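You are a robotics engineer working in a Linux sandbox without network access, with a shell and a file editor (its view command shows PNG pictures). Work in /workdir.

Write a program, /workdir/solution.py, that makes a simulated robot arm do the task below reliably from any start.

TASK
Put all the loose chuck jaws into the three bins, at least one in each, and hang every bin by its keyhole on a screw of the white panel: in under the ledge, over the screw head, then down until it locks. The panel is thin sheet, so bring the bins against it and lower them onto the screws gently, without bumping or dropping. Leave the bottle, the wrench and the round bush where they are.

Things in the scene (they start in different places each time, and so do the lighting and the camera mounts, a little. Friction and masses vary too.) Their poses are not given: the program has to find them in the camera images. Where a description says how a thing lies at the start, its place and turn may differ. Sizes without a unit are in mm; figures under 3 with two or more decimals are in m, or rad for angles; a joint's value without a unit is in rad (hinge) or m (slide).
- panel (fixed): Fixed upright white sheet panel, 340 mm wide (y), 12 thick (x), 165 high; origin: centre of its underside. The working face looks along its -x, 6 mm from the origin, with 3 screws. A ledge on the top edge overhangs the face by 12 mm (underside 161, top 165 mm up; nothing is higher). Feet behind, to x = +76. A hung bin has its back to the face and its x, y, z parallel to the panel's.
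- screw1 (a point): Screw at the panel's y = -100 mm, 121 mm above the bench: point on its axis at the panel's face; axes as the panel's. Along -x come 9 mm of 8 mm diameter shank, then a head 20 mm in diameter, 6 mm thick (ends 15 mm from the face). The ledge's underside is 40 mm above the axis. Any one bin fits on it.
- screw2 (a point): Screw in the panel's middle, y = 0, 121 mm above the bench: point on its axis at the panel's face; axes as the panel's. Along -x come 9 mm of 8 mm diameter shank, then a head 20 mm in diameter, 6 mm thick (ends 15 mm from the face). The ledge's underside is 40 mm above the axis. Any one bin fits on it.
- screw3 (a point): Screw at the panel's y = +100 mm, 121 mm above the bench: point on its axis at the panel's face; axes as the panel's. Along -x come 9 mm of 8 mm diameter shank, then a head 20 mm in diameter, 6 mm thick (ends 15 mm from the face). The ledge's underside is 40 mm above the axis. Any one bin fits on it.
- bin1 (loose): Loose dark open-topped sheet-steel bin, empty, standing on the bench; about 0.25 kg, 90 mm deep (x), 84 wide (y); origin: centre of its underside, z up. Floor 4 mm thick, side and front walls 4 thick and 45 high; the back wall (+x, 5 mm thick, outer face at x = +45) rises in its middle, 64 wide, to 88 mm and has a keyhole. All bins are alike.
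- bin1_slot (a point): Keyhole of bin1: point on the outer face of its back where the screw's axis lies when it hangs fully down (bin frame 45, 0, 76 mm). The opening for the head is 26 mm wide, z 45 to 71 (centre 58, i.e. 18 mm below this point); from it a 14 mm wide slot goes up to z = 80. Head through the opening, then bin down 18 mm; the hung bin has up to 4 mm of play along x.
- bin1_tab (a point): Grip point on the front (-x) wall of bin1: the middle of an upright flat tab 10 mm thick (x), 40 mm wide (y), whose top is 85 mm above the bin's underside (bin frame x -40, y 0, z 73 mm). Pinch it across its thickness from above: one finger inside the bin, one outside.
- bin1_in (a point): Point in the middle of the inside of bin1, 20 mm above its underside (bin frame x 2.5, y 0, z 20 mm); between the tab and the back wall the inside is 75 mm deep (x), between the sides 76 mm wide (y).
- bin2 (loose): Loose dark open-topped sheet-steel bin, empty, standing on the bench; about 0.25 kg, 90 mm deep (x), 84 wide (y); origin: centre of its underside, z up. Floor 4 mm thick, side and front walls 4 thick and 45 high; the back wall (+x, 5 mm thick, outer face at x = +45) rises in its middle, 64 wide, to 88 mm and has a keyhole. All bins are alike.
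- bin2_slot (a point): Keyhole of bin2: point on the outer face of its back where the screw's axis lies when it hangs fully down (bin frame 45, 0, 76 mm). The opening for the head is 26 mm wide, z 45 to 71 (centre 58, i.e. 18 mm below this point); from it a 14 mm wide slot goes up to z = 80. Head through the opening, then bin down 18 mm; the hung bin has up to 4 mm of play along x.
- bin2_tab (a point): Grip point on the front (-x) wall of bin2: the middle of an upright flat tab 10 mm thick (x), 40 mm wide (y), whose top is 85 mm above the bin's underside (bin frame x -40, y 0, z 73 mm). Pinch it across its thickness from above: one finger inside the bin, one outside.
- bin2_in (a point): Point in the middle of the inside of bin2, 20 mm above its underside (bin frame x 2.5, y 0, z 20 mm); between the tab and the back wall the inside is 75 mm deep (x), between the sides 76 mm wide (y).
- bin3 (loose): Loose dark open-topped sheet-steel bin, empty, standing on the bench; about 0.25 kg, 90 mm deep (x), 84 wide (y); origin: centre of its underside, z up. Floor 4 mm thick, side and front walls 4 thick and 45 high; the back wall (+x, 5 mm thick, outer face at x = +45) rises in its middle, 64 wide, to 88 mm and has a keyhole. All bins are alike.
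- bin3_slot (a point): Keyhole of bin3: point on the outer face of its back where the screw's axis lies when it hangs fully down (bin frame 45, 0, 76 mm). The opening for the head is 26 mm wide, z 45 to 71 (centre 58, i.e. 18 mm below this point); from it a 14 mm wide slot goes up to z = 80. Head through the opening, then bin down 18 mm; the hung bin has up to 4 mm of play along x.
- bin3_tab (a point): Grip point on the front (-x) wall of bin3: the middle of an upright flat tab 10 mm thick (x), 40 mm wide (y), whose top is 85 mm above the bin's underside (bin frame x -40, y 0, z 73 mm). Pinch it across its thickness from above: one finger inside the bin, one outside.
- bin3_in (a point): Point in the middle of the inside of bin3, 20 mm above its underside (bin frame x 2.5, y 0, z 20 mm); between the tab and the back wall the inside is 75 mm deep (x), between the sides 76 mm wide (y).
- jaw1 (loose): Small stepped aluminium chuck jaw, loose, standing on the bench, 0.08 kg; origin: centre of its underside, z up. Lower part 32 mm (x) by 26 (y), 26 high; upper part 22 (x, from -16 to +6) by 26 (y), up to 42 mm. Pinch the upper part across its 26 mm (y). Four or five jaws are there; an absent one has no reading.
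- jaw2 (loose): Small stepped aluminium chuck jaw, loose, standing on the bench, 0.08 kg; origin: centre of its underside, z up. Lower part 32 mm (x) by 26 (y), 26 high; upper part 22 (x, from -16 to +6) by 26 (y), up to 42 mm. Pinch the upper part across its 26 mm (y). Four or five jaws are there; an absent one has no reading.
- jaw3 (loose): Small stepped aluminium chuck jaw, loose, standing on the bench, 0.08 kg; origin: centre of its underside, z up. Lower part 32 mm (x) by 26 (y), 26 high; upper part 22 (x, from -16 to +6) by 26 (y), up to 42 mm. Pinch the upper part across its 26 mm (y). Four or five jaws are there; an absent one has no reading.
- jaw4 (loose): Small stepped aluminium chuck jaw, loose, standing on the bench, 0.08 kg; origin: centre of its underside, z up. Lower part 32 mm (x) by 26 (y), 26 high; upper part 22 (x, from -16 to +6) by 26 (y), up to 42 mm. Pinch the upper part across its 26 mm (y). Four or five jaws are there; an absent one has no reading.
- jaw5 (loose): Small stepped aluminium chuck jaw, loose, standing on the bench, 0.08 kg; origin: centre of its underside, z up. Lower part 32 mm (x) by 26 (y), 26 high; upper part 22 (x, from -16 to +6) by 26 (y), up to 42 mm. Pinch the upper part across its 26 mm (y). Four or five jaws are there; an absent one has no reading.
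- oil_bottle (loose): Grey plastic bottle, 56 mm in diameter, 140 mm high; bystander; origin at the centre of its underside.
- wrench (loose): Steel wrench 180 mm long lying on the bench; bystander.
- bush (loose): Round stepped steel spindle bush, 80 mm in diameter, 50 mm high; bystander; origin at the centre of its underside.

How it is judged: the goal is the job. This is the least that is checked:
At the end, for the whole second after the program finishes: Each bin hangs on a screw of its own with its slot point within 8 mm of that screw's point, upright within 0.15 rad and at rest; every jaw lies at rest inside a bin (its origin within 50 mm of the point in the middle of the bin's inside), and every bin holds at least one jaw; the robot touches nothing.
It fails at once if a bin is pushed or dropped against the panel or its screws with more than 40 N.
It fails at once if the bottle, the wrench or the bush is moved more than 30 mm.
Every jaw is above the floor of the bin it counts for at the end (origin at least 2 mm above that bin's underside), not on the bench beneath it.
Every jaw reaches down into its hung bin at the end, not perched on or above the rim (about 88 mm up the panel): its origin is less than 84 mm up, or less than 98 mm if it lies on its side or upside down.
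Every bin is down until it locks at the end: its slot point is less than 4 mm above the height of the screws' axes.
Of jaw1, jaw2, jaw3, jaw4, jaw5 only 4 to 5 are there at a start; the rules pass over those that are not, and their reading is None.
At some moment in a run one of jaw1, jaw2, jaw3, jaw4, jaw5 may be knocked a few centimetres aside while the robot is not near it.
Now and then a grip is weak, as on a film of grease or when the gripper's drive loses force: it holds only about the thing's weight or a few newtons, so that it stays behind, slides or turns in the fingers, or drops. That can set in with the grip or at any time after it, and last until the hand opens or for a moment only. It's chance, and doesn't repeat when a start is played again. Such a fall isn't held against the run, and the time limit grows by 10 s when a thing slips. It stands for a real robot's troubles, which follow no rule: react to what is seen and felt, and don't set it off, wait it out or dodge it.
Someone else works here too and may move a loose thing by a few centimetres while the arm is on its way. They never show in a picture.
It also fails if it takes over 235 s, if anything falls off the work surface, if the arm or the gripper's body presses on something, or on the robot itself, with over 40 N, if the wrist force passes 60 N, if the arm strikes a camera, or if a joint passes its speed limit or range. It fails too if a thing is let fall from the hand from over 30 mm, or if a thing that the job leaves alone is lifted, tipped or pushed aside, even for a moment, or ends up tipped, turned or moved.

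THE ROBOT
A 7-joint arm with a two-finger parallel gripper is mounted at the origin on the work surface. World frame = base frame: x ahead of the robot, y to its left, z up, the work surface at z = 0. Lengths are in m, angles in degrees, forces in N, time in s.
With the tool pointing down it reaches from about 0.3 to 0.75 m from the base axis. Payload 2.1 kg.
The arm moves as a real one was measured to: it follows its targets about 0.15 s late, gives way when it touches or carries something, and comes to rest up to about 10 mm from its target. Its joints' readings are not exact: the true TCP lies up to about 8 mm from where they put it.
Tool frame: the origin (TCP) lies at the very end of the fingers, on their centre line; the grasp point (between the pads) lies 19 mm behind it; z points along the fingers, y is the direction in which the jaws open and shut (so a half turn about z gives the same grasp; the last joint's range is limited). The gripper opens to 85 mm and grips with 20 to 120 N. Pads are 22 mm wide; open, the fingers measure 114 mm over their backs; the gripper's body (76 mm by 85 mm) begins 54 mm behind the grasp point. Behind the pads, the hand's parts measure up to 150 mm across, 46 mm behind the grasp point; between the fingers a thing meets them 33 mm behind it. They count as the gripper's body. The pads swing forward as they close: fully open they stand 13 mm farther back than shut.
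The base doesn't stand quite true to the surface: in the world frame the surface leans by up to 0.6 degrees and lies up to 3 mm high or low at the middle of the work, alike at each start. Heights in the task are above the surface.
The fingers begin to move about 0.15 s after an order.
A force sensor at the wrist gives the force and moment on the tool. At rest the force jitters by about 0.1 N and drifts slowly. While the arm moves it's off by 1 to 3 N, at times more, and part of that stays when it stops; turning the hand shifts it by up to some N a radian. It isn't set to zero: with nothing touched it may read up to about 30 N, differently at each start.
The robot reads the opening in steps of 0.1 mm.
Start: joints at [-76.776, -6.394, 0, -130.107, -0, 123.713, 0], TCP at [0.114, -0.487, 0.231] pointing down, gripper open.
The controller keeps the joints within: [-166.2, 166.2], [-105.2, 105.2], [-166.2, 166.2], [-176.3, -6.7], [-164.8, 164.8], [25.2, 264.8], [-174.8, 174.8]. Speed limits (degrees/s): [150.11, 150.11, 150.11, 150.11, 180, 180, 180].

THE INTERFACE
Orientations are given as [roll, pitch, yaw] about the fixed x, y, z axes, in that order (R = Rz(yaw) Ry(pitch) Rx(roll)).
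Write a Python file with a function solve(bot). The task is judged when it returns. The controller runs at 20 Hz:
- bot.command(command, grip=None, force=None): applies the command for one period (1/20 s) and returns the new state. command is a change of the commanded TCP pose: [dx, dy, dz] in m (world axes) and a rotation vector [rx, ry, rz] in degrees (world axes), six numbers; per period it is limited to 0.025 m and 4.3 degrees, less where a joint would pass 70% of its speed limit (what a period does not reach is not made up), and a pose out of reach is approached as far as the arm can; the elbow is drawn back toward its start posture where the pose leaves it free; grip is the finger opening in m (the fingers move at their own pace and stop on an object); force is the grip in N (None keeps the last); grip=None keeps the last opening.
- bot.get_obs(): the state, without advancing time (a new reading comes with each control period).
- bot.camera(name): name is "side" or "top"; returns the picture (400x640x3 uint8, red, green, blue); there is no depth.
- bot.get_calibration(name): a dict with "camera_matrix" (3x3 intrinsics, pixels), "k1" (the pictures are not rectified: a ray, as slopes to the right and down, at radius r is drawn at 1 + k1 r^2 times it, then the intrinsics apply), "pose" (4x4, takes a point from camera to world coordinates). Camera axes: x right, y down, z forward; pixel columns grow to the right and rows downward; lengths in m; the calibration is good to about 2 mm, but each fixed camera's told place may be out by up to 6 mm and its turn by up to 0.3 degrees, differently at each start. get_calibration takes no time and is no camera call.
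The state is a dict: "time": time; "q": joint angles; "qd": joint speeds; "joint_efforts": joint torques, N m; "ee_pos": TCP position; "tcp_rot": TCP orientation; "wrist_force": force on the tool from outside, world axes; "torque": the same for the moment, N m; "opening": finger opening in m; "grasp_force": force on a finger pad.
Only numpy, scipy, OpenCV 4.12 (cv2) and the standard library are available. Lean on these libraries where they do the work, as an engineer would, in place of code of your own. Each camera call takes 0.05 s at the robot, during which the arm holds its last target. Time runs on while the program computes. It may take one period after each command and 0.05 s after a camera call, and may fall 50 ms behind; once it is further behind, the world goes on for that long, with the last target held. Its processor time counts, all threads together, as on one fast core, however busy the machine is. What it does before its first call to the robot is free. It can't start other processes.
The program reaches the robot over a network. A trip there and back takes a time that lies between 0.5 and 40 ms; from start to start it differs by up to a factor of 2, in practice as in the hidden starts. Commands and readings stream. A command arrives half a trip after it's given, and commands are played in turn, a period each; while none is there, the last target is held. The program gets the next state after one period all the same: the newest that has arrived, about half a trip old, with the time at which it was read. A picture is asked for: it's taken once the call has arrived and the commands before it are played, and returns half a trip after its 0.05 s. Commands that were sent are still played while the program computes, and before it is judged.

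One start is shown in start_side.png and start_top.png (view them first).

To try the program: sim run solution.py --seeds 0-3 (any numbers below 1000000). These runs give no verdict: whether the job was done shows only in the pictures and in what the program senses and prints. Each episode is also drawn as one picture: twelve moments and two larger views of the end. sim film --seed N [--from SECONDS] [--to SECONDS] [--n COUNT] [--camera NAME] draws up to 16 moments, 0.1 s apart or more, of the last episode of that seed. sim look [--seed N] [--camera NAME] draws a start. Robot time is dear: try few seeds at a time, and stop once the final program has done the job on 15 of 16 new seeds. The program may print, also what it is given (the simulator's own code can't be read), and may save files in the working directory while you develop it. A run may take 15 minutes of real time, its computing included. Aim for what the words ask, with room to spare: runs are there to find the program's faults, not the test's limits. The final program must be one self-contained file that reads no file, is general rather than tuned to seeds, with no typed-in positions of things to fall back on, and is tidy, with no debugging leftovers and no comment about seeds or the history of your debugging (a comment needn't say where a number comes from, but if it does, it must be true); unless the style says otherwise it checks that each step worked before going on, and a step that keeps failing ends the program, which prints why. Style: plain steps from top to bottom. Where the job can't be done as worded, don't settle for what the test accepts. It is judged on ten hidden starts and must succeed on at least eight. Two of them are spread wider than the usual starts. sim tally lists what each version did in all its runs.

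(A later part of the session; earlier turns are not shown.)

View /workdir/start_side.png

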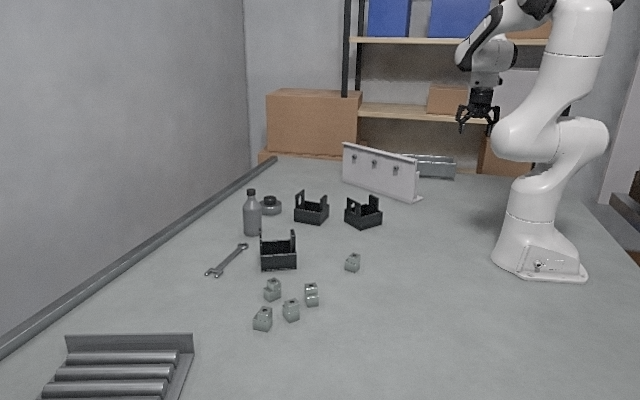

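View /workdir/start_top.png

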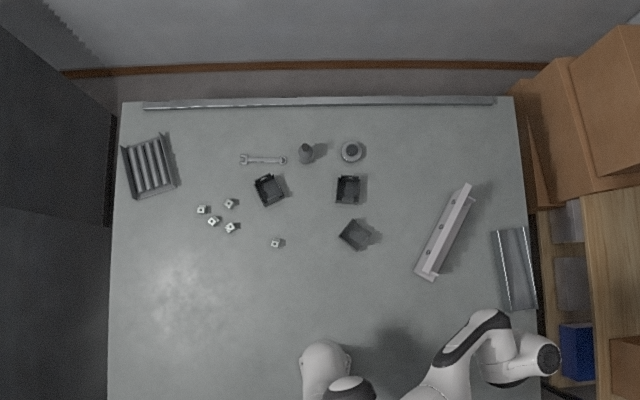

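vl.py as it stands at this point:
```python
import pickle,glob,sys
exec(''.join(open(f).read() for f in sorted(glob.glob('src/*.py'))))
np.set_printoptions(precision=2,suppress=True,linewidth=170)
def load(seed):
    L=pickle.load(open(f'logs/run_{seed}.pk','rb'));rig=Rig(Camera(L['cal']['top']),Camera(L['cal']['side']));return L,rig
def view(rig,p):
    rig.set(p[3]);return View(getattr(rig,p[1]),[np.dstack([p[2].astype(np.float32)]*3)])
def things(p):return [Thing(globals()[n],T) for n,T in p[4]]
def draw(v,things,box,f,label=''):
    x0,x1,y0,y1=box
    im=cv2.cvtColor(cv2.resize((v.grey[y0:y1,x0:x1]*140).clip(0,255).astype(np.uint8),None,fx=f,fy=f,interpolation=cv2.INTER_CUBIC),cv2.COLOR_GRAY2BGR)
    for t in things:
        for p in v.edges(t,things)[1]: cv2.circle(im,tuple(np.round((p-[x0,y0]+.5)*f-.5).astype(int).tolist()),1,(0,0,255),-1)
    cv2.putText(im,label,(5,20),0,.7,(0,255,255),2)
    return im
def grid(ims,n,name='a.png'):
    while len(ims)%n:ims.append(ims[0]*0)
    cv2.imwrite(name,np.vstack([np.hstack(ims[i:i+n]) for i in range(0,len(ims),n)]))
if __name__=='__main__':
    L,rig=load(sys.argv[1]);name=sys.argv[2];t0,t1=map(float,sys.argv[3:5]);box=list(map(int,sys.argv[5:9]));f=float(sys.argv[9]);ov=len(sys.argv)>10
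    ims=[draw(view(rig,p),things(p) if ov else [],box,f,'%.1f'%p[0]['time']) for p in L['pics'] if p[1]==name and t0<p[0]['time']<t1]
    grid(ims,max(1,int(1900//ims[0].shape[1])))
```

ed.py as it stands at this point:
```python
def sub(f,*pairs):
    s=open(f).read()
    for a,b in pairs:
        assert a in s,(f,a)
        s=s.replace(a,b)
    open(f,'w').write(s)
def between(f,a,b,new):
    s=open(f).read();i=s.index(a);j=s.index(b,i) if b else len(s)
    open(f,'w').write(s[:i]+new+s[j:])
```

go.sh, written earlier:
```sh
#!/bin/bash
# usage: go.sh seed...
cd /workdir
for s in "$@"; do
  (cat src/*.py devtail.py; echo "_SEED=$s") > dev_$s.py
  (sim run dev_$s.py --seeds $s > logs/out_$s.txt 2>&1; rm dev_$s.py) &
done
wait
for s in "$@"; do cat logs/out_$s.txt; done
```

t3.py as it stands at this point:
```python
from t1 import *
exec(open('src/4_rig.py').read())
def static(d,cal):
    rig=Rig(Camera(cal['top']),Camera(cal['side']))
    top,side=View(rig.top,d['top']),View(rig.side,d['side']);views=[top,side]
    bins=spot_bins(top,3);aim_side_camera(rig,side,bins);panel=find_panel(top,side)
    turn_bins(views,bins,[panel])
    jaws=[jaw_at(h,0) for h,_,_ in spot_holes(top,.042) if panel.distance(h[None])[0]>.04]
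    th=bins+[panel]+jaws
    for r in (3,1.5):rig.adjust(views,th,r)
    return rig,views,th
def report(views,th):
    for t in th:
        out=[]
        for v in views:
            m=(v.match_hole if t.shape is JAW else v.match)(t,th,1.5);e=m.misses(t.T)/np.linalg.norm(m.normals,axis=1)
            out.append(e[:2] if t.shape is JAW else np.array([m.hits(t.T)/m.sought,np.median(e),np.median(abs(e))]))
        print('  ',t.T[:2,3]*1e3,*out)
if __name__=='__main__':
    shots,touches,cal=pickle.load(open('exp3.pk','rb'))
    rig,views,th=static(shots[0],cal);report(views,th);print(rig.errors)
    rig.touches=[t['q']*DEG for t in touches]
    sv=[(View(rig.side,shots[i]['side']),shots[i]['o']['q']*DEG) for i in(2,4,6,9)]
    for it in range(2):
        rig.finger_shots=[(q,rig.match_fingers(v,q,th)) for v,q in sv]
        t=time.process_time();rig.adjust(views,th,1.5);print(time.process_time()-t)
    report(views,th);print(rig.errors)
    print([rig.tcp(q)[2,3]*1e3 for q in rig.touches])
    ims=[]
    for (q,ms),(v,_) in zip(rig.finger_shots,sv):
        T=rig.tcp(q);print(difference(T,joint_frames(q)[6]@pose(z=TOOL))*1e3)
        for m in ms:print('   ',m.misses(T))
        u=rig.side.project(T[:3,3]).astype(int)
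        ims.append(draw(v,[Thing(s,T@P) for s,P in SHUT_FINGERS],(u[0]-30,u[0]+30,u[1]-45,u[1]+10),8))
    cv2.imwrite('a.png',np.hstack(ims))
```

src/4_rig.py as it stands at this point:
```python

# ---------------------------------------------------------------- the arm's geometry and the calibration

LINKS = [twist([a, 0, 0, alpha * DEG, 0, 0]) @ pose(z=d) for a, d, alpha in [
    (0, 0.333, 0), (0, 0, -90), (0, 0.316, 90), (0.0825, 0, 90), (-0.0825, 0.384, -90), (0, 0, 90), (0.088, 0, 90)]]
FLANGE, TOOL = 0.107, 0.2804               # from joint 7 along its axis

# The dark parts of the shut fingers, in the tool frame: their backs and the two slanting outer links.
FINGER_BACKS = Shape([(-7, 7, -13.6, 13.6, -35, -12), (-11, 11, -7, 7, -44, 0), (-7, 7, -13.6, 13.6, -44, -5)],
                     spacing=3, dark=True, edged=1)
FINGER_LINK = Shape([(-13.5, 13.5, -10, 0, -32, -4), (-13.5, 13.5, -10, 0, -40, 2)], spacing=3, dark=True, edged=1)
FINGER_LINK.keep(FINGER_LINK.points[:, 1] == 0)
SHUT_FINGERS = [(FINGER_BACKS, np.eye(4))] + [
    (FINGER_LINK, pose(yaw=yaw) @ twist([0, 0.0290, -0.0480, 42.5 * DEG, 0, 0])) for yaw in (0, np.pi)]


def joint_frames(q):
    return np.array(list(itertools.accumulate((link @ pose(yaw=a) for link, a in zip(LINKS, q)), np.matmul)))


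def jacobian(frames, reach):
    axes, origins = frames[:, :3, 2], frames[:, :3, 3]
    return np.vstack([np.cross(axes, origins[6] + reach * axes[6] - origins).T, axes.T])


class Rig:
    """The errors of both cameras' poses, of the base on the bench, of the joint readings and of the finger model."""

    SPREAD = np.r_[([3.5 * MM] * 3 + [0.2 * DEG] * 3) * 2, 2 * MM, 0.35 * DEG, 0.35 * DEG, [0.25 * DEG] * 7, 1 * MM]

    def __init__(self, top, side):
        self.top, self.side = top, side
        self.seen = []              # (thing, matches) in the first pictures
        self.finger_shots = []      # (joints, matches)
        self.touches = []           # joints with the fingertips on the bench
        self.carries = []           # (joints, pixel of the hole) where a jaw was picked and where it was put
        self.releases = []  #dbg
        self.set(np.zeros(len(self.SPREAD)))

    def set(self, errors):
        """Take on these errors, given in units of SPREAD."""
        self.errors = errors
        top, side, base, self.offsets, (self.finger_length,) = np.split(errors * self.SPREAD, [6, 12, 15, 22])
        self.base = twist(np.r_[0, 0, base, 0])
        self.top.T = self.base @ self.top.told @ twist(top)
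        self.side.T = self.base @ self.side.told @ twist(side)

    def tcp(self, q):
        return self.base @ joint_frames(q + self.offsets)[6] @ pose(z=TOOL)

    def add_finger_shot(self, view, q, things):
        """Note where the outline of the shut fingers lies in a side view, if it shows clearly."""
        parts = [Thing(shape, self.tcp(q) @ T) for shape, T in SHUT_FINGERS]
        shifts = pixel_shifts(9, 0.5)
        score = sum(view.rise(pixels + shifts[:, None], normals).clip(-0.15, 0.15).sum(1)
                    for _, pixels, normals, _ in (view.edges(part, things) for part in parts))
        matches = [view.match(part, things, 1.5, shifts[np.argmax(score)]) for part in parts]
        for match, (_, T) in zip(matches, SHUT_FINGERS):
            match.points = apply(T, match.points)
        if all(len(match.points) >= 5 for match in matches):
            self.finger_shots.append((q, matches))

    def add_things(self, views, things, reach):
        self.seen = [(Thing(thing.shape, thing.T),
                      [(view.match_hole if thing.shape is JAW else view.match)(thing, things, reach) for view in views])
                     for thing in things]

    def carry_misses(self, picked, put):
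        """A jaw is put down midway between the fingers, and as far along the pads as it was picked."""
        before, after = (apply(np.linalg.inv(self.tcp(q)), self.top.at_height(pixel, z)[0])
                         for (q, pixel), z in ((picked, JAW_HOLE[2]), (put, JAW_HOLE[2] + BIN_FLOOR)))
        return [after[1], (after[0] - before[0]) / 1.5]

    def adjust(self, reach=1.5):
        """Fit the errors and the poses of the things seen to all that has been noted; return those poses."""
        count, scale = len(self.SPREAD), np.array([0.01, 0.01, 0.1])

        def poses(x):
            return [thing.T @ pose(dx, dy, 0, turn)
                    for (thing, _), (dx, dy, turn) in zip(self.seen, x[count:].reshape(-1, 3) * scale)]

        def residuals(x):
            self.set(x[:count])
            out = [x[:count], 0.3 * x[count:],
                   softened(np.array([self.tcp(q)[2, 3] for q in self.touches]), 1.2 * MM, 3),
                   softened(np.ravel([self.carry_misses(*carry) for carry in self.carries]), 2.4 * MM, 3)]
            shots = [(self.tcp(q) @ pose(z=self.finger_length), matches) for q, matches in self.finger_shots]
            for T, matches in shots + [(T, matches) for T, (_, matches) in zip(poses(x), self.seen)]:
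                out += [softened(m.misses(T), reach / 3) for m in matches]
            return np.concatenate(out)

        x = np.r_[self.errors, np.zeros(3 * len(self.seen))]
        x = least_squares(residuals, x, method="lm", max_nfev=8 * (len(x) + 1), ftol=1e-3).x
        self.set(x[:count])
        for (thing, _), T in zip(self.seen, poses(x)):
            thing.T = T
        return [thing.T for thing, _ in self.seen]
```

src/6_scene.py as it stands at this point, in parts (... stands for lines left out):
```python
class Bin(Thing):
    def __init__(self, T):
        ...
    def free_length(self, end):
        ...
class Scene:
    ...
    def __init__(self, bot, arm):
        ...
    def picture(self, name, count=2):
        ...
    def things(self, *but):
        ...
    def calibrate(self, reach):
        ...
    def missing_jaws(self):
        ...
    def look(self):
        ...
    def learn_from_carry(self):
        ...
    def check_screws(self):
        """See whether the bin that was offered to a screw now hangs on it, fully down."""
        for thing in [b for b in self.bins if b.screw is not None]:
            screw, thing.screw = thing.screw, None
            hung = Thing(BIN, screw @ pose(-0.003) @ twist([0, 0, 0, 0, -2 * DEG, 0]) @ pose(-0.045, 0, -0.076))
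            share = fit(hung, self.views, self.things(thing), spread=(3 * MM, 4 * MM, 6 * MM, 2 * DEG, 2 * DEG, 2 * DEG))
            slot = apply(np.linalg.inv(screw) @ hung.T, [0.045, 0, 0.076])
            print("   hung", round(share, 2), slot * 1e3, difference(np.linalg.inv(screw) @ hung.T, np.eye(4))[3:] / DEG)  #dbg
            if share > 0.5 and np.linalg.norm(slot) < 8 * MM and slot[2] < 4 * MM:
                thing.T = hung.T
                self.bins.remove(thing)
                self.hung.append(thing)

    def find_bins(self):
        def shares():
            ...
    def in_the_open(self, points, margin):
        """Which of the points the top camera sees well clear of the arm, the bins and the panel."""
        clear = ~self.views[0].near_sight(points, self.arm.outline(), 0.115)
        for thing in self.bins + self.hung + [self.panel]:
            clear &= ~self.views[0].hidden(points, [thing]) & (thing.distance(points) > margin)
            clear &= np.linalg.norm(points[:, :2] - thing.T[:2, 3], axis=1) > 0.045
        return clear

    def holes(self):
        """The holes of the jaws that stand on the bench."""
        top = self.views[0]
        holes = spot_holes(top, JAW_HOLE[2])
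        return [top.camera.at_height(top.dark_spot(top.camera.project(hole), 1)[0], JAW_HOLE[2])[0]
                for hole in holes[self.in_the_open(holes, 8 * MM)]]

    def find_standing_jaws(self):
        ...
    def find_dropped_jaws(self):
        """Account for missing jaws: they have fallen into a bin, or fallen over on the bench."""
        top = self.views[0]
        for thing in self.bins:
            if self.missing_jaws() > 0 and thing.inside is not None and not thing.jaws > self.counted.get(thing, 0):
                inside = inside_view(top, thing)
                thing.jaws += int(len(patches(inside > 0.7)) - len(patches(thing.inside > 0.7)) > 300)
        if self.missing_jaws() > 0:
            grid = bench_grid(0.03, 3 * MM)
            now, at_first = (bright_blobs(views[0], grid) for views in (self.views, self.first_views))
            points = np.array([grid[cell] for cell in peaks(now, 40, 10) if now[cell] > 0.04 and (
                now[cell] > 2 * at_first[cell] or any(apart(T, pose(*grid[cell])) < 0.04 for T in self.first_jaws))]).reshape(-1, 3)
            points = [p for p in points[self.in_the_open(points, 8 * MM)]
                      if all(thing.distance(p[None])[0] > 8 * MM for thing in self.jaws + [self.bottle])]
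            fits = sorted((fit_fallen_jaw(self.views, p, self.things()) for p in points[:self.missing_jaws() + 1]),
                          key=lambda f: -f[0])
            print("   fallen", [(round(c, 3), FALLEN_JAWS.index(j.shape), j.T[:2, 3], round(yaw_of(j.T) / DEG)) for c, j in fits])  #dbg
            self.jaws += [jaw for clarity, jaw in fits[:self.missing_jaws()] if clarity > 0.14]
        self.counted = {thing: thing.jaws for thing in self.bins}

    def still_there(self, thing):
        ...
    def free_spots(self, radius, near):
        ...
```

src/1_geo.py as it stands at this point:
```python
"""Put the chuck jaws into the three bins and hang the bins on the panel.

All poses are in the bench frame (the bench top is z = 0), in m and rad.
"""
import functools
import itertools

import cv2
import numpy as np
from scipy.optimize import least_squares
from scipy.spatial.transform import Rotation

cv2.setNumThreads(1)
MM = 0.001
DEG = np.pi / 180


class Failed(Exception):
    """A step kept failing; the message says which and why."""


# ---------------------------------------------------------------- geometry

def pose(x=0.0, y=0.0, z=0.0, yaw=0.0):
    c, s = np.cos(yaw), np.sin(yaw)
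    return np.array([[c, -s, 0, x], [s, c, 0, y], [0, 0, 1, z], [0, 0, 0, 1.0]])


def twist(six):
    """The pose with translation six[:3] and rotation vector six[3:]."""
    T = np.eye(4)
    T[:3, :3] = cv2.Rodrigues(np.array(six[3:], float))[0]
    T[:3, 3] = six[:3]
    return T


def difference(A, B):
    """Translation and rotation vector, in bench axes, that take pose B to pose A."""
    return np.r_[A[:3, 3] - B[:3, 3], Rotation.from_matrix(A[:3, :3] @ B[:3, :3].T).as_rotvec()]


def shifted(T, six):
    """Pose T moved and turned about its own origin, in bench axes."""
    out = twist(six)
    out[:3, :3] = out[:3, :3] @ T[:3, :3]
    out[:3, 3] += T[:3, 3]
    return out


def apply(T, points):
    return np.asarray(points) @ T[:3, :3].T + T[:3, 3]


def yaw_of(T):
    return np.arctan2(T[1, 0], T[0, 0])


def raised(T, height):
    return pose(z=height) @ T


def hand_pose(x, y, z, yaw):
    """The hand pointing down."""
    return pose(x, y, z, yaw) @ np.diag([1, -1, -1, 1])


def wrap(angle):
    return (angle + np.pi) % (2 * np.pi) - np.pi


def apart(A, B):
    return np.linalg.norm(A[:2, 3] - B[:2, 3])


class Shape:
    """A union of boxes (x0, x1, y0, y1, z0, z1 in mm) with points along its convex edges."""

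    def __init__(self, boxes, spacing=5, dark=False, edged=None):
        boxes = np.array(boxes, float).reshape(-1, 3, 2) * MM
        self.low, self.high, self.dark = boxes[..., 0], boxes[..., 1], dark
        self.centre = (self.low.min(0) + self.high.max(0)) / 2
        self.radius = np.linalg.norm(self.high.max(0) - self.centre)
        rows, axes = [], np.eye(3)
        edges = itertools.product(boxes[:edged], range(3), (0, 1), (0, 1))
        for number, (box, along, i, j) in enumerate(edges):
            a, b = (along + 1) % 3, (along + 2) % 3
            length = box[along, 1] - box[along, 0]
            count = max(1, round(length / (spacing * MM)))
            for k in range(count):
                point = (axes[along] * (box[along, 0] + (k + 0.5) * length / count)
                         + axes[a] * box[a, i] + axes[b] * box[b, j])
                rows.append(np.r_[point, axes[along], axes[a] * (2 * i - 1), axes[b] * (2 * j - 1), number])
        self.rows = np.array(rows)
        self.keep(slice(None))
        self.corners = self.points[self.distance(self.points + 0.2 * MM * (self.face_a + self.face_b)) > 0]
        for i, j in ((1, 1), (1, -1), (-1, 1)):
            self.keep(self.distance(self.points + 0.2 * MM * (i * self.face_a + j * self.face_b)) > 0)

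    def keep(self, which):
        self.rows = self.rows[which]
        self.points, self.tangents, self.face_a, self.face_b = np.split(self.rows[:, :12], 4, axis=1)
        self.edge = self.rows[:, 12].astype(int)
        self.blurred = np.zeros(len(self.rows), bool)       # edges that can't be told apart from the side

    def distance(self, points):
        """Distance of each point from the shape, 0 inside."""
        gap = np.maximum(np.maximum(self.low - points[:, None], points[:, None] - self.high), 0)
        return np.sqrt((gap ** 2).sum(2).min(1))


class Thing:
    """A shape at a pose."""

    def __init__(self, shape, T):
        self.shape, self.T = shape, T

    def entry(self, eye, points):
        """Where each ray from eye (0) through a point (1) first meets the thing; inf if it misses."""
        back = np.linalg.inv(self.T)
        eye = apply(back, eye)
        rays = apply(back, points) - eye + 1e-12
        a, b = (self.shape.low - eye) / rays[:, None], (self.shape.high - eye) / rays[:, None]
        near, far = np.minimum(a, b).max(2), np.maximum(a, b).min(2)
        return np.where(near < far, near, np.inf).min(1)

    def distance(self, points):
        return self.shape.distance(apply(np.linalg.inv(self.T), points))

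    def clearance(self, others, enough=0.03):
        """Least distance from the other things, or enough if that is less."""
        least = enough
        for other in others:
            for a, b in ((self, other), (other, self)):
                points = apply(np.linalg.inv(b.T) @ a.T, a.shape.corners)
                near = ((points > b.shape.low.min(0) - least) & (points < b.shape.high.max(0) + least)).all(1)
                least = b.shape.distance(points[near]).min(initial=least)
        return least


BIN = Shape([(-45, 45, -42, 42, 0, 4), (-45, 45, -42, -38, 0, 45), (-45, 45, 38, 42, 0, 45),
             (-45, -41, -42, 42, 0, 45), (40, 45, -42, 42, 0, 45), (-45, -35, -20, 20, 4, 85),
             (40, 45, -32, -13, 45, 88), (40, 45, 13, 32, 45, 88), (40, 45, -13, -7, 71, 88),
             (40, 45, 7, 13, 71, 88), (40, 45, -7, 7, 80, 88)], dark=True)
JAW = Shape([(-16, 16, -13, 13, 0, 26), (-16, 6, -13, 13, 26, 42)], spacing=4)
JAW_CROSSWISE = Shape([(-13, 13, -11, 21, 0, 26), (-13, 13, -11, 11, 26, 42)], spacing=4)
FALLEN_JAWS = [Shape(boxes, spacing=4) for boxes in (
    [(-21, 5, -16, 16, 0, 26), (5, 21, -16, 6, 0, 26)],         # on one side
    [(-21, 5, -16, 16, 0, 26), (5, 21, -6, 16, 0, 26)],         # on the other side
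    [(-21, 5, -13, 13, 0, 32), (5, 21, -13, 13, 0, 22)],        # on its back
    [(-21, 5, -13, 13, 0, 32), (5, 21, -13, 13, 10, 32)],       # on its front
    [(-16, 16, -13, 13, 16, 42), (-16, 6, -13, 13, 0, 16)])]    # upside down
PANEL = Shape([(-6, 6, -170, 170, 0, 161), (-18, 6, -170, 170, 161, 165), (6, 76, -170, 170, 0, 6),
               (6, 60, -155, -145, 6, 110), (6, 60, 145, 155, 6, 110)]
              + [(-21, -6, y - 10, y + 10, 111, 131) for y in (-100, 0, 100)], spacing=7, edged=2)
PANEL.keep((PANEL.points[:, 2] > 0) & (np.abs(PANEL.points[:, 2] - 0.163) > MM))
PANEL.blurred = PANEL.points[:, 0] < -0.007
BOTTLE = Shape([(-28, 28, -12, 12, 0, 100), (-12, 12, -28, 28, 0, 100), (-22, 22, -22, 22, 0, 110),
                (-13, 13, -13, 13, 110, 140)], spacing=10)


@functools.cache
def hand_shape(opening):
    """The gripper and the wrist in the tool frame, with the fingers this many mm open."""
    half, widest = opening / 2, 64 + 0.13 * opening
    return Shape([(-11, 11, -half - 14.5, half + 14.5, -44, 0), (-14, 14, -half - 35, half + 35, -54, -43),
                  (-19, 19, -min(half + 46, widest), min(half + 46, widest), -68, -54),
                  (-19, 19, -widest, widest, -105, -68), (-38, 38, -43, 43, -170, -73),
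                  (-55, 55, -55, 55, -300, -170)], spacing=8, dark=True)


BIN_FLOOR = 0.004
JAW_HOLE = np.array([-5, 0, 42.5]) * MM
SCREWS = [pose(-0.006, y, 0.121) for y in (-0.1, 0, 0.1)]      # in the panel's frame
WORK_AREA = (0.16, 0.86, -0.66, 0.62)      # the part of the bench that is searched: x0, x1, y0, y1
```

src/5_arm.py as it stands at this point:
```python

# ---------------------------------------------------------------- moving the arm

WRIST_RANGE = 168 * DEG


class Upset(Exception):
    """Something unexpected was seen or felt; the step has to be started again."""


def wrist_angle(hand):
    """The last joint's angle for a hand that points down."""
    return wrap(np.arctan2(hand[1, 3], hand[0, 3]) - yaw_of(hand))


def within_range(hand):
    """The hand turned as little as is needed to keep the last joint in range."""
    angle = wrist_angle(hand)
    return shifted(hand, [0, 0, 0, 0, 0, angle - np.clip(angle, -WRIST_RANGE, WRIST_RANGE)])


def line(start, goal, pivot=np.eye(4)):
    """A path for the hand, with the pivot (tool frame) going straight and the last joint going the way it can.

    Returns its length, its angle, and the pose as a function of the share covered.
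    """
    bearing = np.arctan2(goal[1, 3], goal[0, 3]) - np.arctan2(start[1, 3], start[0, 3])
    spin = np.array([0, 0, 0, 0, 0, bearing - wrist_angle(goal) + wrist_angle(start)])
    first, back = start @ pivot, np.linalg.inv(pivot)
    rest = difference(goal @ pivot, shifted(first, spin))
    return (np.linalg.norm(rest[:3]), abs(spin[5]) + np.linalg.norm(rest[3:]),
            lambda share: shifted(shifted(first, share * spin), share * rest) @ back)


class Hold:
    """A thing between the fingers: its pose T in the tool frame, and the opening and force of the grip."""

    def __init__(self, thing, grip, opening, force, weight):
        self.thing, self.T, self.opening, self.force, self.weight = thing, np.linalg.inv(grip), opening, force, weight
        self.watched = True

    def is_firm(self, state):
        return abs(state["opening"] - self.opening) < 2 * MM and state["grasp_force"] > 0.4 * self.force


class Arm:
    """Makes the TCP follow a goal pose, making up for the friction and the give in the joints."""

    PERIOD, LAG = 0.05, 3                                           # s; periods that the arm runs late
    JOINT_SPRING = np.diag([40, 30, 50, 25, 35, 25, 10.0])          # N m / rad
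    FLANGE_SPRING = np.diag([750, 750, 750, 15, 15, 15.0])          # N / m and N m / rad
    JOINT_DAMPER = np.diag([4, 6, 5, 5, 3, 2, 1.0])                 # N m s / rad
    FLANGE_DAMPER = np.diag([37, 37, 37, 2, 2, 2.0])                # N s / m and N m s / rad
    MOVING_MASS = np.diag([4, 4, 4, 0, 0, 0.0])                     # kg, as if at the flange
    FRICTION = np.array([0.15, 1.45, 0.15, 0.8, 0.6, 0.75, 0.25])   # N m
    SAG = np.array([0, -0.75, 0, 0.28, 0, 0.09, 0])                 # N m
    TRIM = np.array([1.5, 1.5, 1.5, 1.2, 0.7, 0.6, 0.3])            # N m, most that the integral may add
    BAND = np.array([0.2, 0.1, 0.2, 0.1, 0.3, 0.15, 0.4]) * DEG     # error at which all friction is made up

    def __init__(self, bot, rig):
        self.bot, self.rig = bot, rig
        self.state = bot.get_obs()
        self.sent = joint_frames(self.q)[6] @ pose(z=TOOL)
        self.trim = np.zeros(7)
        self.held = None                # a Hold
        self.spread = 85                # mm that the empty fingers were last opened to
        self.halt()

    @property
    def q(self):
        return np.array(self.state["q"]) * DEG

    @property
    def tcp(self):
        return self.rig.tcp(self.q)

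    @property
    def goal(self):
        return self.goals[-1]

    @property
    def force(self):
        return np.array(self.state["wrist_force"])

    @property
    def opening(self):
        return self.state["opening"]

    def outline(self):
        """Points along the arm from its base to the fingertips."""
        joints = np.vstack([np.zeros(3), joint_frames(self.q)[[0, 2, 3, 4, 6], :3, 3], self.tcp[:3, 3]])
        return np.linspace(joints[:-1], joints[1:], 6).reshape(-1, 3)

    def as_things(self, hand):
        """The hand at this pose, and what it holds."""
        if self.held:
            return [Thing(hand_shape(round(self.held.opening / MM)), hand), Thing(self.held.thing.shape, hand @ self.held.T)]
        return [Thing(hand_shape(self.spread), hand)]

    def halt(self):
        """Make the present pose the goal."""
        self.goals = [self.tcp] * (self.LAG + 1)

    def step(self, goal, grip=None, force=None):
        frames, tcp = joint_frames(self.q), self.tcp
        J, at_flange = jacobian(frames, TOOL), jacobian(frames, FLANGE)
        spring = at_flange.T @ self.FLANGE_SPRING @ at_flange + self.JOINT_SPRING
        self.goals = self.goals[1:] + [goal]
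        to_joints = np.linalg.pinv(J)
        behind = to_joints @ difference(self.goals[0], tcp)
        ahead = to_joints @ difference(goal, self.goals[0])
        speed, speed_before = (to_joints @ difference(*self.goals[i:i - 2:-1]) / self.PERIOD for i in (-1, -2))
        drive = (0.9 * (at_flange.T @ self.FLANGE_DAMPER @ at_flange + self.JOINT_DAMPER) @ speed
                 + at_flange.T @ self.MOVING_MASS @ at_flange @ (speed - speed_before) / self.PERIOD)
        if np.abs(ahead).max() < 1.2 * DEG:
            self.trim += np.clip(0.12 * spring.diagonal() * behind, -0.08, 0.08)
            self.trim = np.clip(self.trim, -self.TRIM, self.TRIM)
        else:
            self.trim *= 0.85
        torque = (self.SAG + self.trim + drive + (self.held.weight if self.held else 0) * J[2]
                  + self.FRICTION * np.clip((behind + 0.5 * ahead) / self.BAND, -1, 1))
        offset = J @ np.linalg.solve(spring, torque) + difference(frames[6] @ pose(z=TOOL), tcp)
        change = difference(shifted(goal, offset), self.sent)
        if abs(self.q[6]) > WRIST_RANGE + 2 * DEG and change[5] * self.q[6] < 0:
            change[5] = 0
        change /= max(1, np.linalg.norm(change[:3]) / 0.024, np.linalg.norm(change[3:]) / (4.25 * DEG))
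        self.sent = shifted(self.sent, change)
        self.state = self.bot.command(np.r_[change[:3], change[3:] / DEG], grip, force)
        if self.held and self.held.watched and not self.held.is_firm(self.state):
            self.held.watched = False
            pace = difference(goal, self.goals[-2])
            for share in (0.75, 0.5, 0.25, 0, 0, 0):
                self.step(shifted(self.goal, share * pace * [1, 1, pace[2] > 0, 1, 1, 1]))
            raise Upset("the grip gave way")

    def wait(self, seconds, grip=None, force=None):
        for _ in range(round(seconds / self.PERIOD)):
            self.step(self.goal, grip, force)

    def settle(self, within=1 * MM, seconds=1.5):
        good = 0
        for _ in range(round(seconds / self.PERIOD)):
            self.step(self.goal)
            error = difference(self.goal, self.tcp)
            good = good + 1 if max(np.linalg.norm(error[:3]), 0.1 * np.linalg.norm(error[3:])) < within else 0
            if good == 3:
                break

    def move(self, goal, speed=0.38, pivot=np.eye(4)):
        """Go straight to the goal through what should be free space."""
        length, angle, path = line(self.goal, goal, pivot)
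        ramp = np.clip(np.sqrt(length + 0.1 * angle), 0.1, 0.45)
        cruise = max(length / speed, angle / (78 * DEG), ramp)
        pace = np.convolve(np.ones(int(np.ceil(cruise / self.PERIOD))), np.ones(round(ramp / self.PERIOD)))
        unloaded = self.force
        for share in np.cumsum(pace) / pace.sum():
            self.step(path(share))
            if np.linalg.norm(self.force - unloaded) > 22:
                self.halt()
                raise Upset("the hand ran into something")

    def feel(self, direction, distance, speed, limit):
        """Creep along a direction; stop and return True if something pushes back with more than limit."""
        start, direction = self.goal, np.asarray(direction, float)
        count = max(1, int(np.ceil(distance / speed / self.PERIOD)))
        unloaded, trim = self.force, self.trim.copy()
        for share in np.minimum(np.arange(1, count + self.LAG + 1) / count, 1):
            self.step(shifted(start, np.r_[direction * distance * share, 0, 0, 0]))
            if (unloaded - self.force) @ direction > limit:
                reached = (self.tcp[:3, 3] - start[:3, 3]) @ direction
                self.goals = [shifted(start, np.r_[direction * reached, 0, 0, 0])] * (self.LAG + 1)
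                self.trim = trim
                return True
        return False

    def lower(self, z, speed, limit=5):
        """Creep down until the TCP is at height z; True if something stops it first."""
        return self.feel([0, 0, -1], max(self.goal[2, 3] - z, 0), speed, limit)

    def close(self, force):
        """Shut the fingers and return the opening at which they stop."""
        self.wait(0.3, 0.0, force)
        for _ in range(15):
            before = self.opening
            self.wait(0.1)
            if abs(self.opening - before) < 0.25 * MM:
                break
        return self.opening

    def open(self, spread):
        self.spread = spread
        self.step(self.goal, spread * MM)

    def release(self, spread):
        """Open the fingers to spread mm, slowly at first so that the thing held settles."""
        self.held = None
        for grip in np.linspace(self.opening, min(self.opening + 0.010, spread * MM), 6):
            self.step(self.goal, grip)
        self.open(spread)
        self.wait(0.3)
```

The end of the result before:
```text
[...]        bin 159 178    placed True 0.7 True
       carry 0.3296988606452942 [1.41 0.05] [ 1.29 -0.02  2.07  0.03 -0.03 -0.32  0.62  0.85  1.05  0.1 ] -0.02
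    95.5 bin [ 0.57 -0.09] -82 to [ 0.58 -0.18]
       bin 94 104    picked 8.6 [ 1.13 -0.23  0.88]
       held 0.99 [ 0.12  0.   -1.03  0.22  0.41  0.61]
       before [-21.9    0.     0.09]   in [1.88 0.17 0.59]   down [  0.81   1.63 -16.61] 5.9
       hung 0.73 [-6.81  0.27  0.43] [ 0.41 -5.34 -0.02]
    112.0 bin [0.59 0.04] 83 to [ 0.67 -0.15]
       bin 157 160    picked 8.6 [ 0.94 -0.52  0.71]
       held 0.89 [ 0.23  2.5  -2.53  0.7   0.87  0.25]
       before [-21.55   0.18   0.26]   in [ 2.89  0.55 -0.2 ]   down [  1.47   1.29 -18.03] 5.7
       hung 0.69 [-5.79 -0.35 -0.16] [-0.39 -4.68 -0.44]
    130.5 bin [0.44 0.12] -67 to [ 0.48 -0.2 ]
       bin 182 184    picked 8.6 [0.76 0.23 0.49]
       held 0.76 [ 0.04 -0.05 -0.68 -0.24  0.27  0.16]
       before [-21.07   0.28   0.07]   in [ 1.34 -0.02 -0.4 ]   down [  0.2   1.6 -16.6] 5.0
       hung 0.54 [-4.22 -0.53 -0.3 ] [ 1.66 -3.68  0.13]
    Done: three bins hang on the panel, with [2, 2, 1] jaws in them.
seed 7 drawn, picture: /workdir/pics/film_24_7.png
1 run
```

```bash
cd /workdir; cat > v4.py <<'E'
from vl import *
L,rig=load(5);P=L['pics'];p=P[2];v=view(rig,p);T=rig.tcp(p[0]['q']*DEG)
a=draw(v,[Thing(s,T@X) for s,X in SHUT_FINGERS]+things(p),(310,440,140,250),5)
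L,rig=load(7);P=L['pics'];p=P[-1];th=[t for t in things(p) if t.shape is PANEL]
for s in SCREWS:th.append(Thing(BIN,th[0].T@s@pose(-0.0035) @ twist([0, 0, 0, 0, -2.7 * DEG, 0]) @ pose(-0.045, 0, -0.076)))
b=draw(view(rig,p),th,(270,400,140,250),5);c=draw(view(rig,P[-2]),th,(335,445,140,250),5)
cv2.imwrite('a.png',np.hstack([a,b,c]))
E
python3 v4.py
```

View /workdir/a.png

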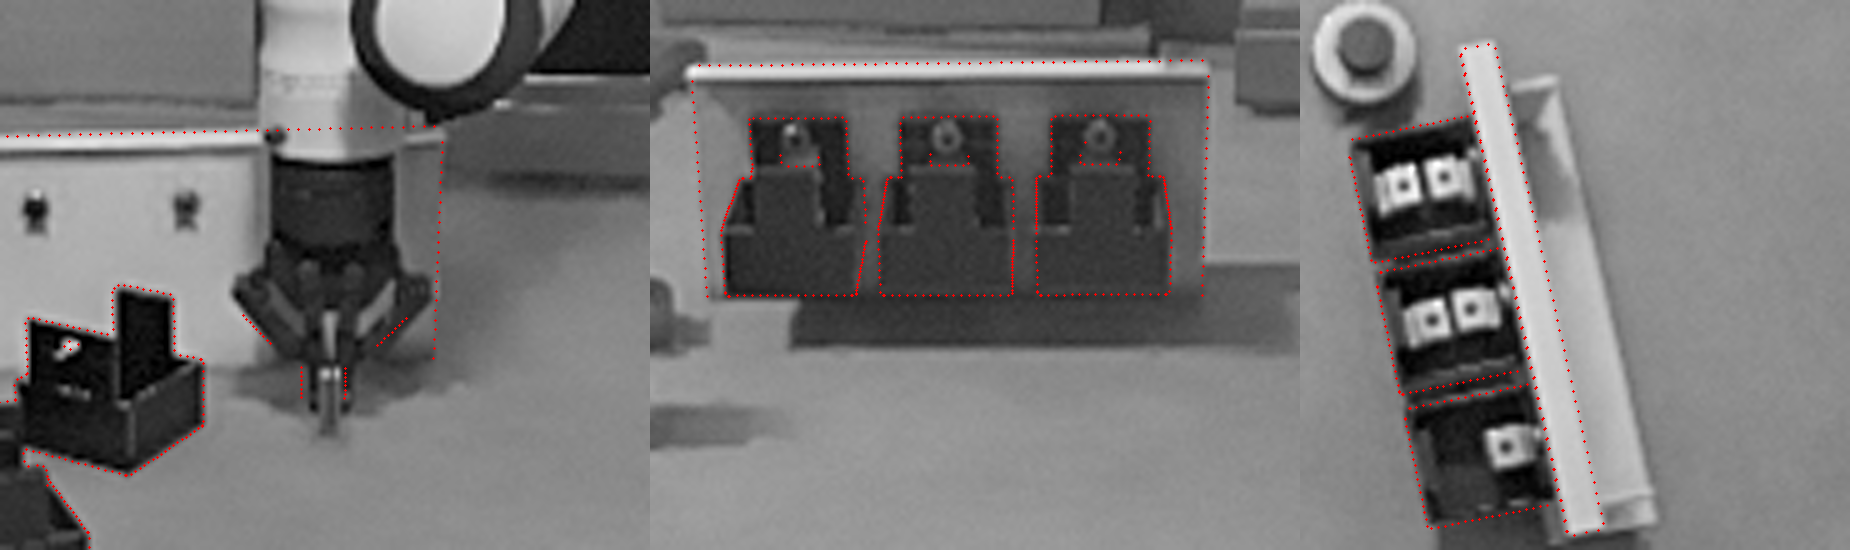

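```bash
cd /workdir; python3 - <<'E'
from ed import *
sub('src/4_rig.py',('''        shifts = pixel_shifts(9, 0.5)
        score = sum(view.rise(pixels + shifts[:, None], normals).clip(-0.15, 0.15).sum(1)
                    for _, pixels, normals, _ in (view.edges(part, things) for part in parts))
''','''        shifts, score = pixel_shifts(7, 0.5), 0
        for _, pixels, normals, _ in (view.edges(part, things) for part in parts):
            if len(pixels) < 5:
                return
            inside, outside = (sample(view.grey, pixels + k * normals + shifts[:, None]) for k in (-1, 1))
            score = score + np.log(outside / inside.clip(0.1) + 0.1).clip(-0.5, 0.7).mean(1)
'''))
sub('src/6_scene.py',('''        top = self.views[0]
        holes = spot_holes(top, JAW_HOLE[2])
        return [top.camera.at_height(top.dark_spot(top.camera.project(hole), 1)[0], JAW_HOLE[2])[0]
                for hole in holes[self.in_the_open(holes, 8 * MM)]]
''','''        top, side = self.views
        holes = spot_holes(top, JAW_HOLE[2])
        holes = [top.camera.at_height(top.dark_spot(top.camera.project(hole), 1)[0], JAW_HOLE[2])[0]
                 for hole in holes[self.in_the_open(holes, 8 * MM)]]
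        others = self.bins + self.hung + [self.panel, self.bottle] + self.arm.as_things(self.arm.tcp)
        return [hole for hole in holes if side.dark_spot(side.camera.project(hole), 3.5)[1] > 0.04
                or side.hidden(hole + ring(10 * MM), others).any()]
'''),
('''see well clear''','''x''') if 0 else ('''"""Which of the points the top camera sees well clear of the arm, the bins and the panel."""
        clear = ~self.views[0].near_sight(points, self.arm.outline(), 0.115)''','''"""Which of the points are within reach and seen from above well clear of the arm, the bins and the panel."""
        clear = ~self.views[0].near_sight(points, self.arm.outline(), 0.115)
        clear &= np.linalg.norm(points[:, :2], axis=1) < REACH'''),
("pose(-0.003) @ twist([0, 0, 0, 0, -2 * DEG, 0])","pose(-0.0035) @ twist([0, 0, 0, 0, -3 * DEG, 0])"),
("spread=(3 * MM, 4 * MM, 6 * MM, 2 * DEG, 2 * DEG, 2 * DEG)","spread=np.array([1, 4, 6, 30, 12, 20]) * MM"),
("if share > 0.5 and np.linalg.norm(slot) < 8 * MM and slot[2] < 4 * MM:","if share > 0.42 and np.abs(slot[1:]).max() < 4 * MM:"),
("spread=np.array([1, 4, 6, 30, 12, 20]) * MM","spread=(1 * MM, 4 * MM, 6 * MM, 2 * DEG, 0.7 * DEG, 1 * DEG)"))
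sub('src/1_geo.py',("WORK_AREA =","REACH = 0.80\nWORK_AREA ="))
sub('src/5_arm.py',('''        change /= max(1, np.linalg.norm(change[:3]) / 0.024, np.linalg.norm(change[3:]) / (4.25 * DEG))
''','''        change /= max(1, np.linalg.norm(change[:3]) / 0.024, np.linalg.norm(change[3:]) / (4.25 * DEG),
                      np.abs(to_joints @ change / self.JOINT_STEP).max())
'''),
("    BAND =","    JOINT_STEP = np.array([4.4] * 4 + [5.4] * 3) * DEG              # per period; the controller would drop more\n    BAND ="),
('''    def move(self''','''    def resync(self):
        """At rest in free space: if the controller has dropped part of a command, allow for that from now on."""
        error = difference(self.goal, self.tcp)
        if np.linalg.norm(error[:3]) > 8 * MM or np.linalg.norm(error[3:]) > 2 * DEG:
            print("   RESYNC", error)  #dbg
            self.sent = shifted(self.sent, -error)
            self.wait(0.5)

    def move(self'''),
('''            if good == 3:
                break
''','''            if good == 3:
                return
        self.resync()
'''))
E
cat > t5.py <<'E'
from vl import *
for s in sys.argv[1:]:
    L,rig=load(s);P=L['pics'];fin=P[-1][3];out=[]
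    for p in P[2:5]:
        v=view(rig,p);q=p[0]['q']*DEG;rig.finger_shots=[];rig.add_finger_shot(v,q,things(p));rig.set(fin)
        out.append(np.array([np.median(m.misses(rig.tcp(q))/np.linalg.norm(m.normals,axis=1)) for _,ms in rig.finger_shots for m in ms]))
    print(s,*out)
E
python3 t5.py 0 3 5 7
cat > tiptail.py <<'E'
_cal=calibrate
def calibrate(arm,scene):
    _cal(arm,scene)
    for ax,sg in _TIPS:
        look(arm,scene)
        jaw=max((j for j in scene.jaws if j.shape is JAW),key=lambda j:min(apart(j.T,o.T) for o in scene.things(j)))
        _,g,w=jaw_pinches(jaw)[0];g=best_grip(g,jaw.T,jaw.T)
        pinch(arm,scene,jaw,jaw.T@g,40,(20,30),40)
        h=arm.goal;arm.move(raised(h,.03))
        r=jaw.T[:3,ax]*sg
        if np.cross(r,[0,0,1])@h[:3,3]>0:r=-r
        arm.move(shifted(raised(h,.022 if ax==0 else .012),np.r_[0,0,0,r*46*DEG]));arm.wait(.3);arm.release(60);arm.move(raised(arm.goal,.08));arm.move(raised(h,.12))
E
sed -i 's/(cat src\/\*.py devtail.py;/(cat src\/*.py $EXTRA devtail.py; echo "$VARS";/' go.sh
(EXTRA=tiptail.py VARS='_TIPS=[(0,1),(1,1)]' ./go.sh 2 > logs/tip.txt &  ./go.sh 5 6 8; wait; cat logs/tip.txt)
```

```text
0 [5.05 7.68 0.74] [] []
3 [] [] []
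5 [-0.3   0.22 -0.21] [] []
7 [-0.03 -0.05  0.19] [-0.22 10.4   0.58] []
seed 5: ran (178.44 s, 6.94 s of it while the program computed)
  peaks (forces smoothed over 0.04 s; joint_speed as a share of its limit): {'wrist_N': 12.22, 'joint_speed': 0.61}; upsets: ['jaw5 knocked at 48.5 s']
  printed:
    /workdir/dev_5.py:648: RuntimeWarning: invalid value encountered in log
      score = score + np.log(outside / inside.clip(0.1) + 0.1).clip(-0.5, 0.7).mean(1)
    calib [ 0.3  0.  -0.3  0.2 -0.3 -0.6 -0.5 -0.  -1.1  0.2  0.5  0.3 -0.1 -0.2 -0.6 -0.2  1.5 -0.  -1.1  0.1 -0.2  0.   0. ] [ 0.01 -0.02 -0.02 -0.04 -0.09  0.2 ] [-0.16  0.11 -0.1  -0.08 -0.29  0.11  0.06  0.    0.1 ]
    41.3 jaw [0.62 0.28] -30 26 to [0.56 0.15] 1 [(0, 75, 75), (0, 75, 75), (0, 75, 75)]
       hole [ 0.09 -0.14]    picked 25.1 [0.   0.66 1.  ]
       bin 123 127    placed True 0.1 True
       carry 0.24292385578155518 [-1.02  0.18] [-0.59  0.28] -0.18
    56.0 jaw [0.44 0.2 ] 176 26 to [0.56 0.15] -1 [(1, 11, 42), (0, 75, 75), (0, 75, 75)]
       hole [ 0.07 -0.05]    picked 25.1 [0.39 0.3  0.82]
       bin 124 127    placed True 1.0 True
       carry 0.23482537269592285 [-1.3  -0.68] [-0.13  0.44 -0.83 -0.24] -0.47
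    70.3 jaw [0.55 0.4 ] -124 26 to [0.64 0.04] 1 [(2, 11, 14), (0, 75, 75), (0, 75, 75)]
       hole [-0.19 -0.1 ]    picked 25.1 [0.58 0.35 1.06]
       bin 114 127    placed True 0.4 True
       carry 0.21728354692459106 [0.66 1.27] [-0.2   0.32 -0.93 -0.42  0.12  0.94] -0.27
    86.2 jaw [0.5 0.3] 93 26 to [ 0.54 -0.06] 1 [(2, 11, 14), (0, 75, 75), (1, 8, 39)]
       hole [-0.02 -0.11]    picked 25.1 [0.99 0.18 1.03]
       bin 145 146    placed True 0.4 True
       carry 0.22356289625167847 [0.42 0.09] [-0.17  0.29 -0.89 -0.44 -0.01  0.88  0.27  0.07] -0.24
    100.8 bin [0.64 0.04] -150 to [ 0.43 -0.21]
       bin 114 129    picked 8.6 [ 0.04  0.08 -0.16]
       held 0.62 [0.59 0.61 5.37 0.56 0.52 0.17]
       held 0.69 [ 0.4  -0.31 -1.66  0.66  0.73  0.09]
       before [-20.74  -0.05  -0.5 ]   in [3.93 0.06 0.17]   down [  2.79   1.62 -13.57] 4.9
       hung 0.68 [-0.8   1.34  0.99] [ 0.74 -2.5   0.44]
    119.3 bin [ 0.54 -0.06] 72 to [ 0.62 -0.16]
       shift [ 0.54 -0.06] [0.45 0.06 0.  ] 5 0.012
       bin 151 152    picked 3.3 [ 0.64 -0.48  0.75]
    128.4 bin [0.45 0.06] 72 to [ 0.52 -0.18]
       bin 161 170    picked 8.6 [0.56 0.73 0.5 ]
       held 0.8 [ 0.06 -0.83 -0.8  -0.77  1.21 -0.11]
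       before [-21.03   0.4   -0.08]   in [ 3.07 -0.21 -0.36]   down [  1.8    1.26 -16.76] 4.9
       hung 0.91 [-0.97 -0.34 -0.28] [ 0.97 -2.59 -0.15]
    145.3 bin [0.56 0.15] -56 to [ 0.62 -0.16]
       bin 176 181    picked 8.6 [0.82 0.32 0.68]
       held 0.87 [ 0.36 -0.97  5.14  0.58  0.24  0.31]
       held 0.84 [ 0.07  0.43  0.03 -0.48  0.3   0.23]
       before [-20.63   0.13   0.1 ]   in [-12.07   0.62  -0.48]   before [-20.9    3.53  -0.36]   in [-12.08   2.74  -0.25]   before [-21.21  -2.23  -0.07]   in [-12.12  -3.15  -0.16]   before [-20.87  -0.82  -3.16]   in [-12.19   1.14  -1.91]   before [-21.57   0.32   3.31]   in [ 2.83 -0.01  2.48]   down [  1.8    1.64 -10.63] 6.4
       hung 0.87 [-0.99  0.1   5.85] [ 0.11 -2.43 -0.5 ]
       refound [array([ 0.61, -0.12])] [0.49]
    176.0 bin [ 0.61 -0.12] -77 to [ 0.62 -0.16]
    Stopped: a bin is in the way and can't be moved
seed 5 drawn, picture: /workdir/pics/film_27_5.png
1 run
seed 6: ran (37.66 s, 1.71 s of it while the program computed)
  peaks (forces smoothed over 0.04 s; joint_speed as a share of its limit): {'wrist_N': 17.15, 'joint_speed': 0.45}; upsets: ['jaw1 knocked at 20.4 s']
  printed:
    /workdir/dev_6.py:648: RuntimeWarning: invalid value encountered in log
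      score = score + np.log(outside / inside.clip(0.1) + 0.1).clip(-0.5, 0.7).mean(1)
    Stopped: I found no free places on the bench to calibrate at
seed 6 drawn, picture: /workdir/pics/film_26_6.png
1 run
seed 8: ran (180.42 s, 10.84 s of it while the program computed)
  peaks (forces smoothed over 0.04 s; joint_speed as a share of its limit): {'wrist_N': 12.41, 'joint_speed': 0.68}; upsets: ['bin1 was moved 16 mm at 9.6 s', 'jaw4 knocked at 13.5 s']
  printed:
    /workdir/dev_8.py:648: RuntimeWarning: invalid value encountered in log
      score = score + np.log(outside / inside.clip(0.1) + 0.1).clip(-0.5, 0.7).mean(1)
    calib [-0.2  0.1 -0.3 -0.  -0.5  0.  -0.7  0.2 -0.7 -0.7 -0.5  0.6 -0.2 -0.2 -0.3 -0.1  1.  -0.  -1.1  0.1 -0.4 -0.  -0.3] [-0.02  0.04  0.17 -0.1 ] [ 0.17  0.21  0.11  0.1   0.24  0.06 -0.16 -0.19  0.09]
       refound [array([ 0.44, -0.1 ]), array([0.64, 0.14]), array([0.51, 0.05])] [0.91 0.88 0.84]
    29.0 jaw [0.41 0.33] 166 26 to [0.64 0.14] 1 [(0, 75, 75), (0, 75, 75), (0, 75, 75)]
       hole [0.08 0.3 ]    picked 25.1 [0.35 0.71 0.86]
       bin 174 177    placed True 0.6 True
       carry 0.35344940423965454 [-1.74  0.  ] [-0.37  0.07] -0.88
    44.7 jaw [0.36 0.43] 14 26 to [0.64 0.14] -1 [(0, 75, 75), (1, 6, 41), (0, 75, 75)]
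       picked 25.3 [0.11 0.64 0.75]
       bin 156 172    placed True 0.3 True
       carry 0.25792694091796875 [-0.13 -0.28] [-0.28  0.12 -0.04 -0.17] -0.93
    59.8 jaw [0.67 0.26] -57 26 to [ 0.44 -0.1 ] -1 [(0, 75, 75), (2, 6, 8), (0, 75, 75)]
       hole [-0.04 -0.3 ]    picked 25.5 [ 0.45 -0.17  0.54]
       bin 115 120    placed True -0.6 True
       carry 0.29844510555267334 [-1.99  0.54] [-0.31 -0.03 -0.07 -0.45 -1.25  0.16] -0.74
    75.3 jaw [0.51 0.24] 7 26 to [ 0.45 -0.1 ] 1 [(1, 41, 11), (2, 6, 8), (0, 75, 75)]
       hole [-0.16 -0.2 ]    picked 25.1 [ 0.67 -0.15  0.82]
    83.1 UPSET 0.024871 46.60476744174957 Starting again: the grip gave way
       fallen [(np.float64(0.189), 0, array([0.46, 0.01]), -112), (np.float64(0.098), 1, array([ 0.29, -0.36]), -68)]
    88.3 jaw [0.62 0.33] 103 26 to [ 0.44 -0.1 ] 1 [(1, 41, 11), (2, 6, 8), (0, 75, 75)]
       hole [-0.04 -0.11]    picked 25.1 [ 0.82 -0.64  0.97]
       bin 104 109    placed True -0.5 True
       carry 0.32530879974365234 [ 0.2  -0.23] [-0.31 -0.06 -0.07 -0.5  -1.16  0.08  0.11 -0.15] -0.72
       fallen [(np.float64(0.188), 0, array([0.46, 0.01]), -112), (np.float64(0.119), 0, array([ 0.29, -0.36]), -71)]
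    103.8 jaw [0.46 0.01] -112 32 to [0.51 0.05] 1 [(2, 13, 11), (2, 6, 8), (0, 75, 75)]
       shift [0.51 0.05] [0.43 0.18 0.  ] 10 0.012
       bin 159 165    picked 8.6 [0.32 0.11 0.06]
       refound [array([ 0.45, -0.1 ]), array([0.65, 0.14]), array([0.51, 0.05])] [0.91 0.82 0.85]
       fallen [(np.float64(0.19), 2, array([0.47, 0.  ]), -112), (np.float64(0.148), 2, array([ 0.28, -0.36]), 173)]
    113.8 jaw [0.47 0.  ] -112 26 to [0.51 0.05] -1 [(2, 13, 11), (2, 6, 8), (0, 75, 75)]
       shift [0.51 0.05] [0.43 0.18 0.  ] 10 0.012
       bin 159 167    picked 8.6 [0.54 0.13 0.24]
       fallen [(np.float64(0.121), 0, array([ 0.29, -0.36]), -71)]
       trouble a jaw is nowhere to be seen
    126.8 jaw [ 0.35 -0.08] 97 22 to [0.43 0.18] -1 [(2, 12, 10), (2, 6, 7), (0, 75, 75)]
       hole [0.43 0.12]    picked 22.1 [ 1.17 -0.26  1.46]
       bin 173 178    placed True 1.6 True
    142.3 bin [ 0.44 -0.1 ] 85 to [ 0.34 -0.32]
       bin 149 162    picked 8.6 [ 0.14 -0.36  0.02]
       held 0.63 [ 0.53  2.15 -0.02 -0.29  0.34  0.69]
       before [-20.93   0.41  -0.03]   in [0.34 0.53 0.18]   down [ -1.23   1.82 -15.99] 5.9
       hung 0.72 [-5.17 -2.05  0.62] [ 0.21 -3.57 -0.21]
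    161.0 bin [0.43 0.18] -157 to [ 0.43 -0.36]
       bin 171 181    picked 8.6 [ 0.3  -0.45  0.58]
       held 0.82 [ 0.38  1.19 -1.87 -0.56  0.79  0.21]
       before [-21.19  -0.52   0.16]   in [ 0.52  0.73 -0.33]   down [ -1.25   1.81 -17.74] 5.4
       hung 0.71 [-4.25 -1.79 -0.37] [ 3.03 -3.6   0.29]
    178.5 Stopped: there is no room for the next jaw in any bin
seed 8 drawn, picture: /workdir/pics/film_28_8.png
1 run
seed 2: ran (58.14 s, 3.47 s of it while the program computed)
  peaks (forces smoothed over 0.04 s; joint_speed as a share of its limit): {'wrist_N': 15.47, 'joint_speed': 0.66}; upsets: ['bin1 was moved 19 mm at 9.0 s', 'jaw5 knocked at 49.4 s']
  printed:
    /workdir/dev_2.py:648: RuntimeWarning: invalid value encountered in log
      score = score + np.log(outside / inside.clip(0.1) + 0.1).clip(-0.5, 0.7).mean(1)
    calib [ 0.   0.6 -0.7 -0.7 -0.3  0.3  0.7 -1.2 -1.3 -0.   0.9 -0.  -0.2 -0.2 -0.2 -0.1  1.6 -0.3 -0.1  0.1  0.3  0.  -0.6] [ 0.09 -0.08  0.16 -0.03 -0.05  0.11] [2.83 8.29 0.27 4.21 7.41 0.21]
       refound [array([ 0.53, -0.03]), array([0.63, 0.2 ]), array([0.44, 0.11])] [0.98 0.92 0.87]
       hole [0.01 0.14]    picked 25.1 [0.73 0.02 1.04]
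       hole [-0.1  -0.01] Stopped: the fingers came down on something
seed 2 drawn, picture: /workdir/pics/film_25_2.png
1 run
<string>:648: RuntimeWarning: invalid value encountered in log
```

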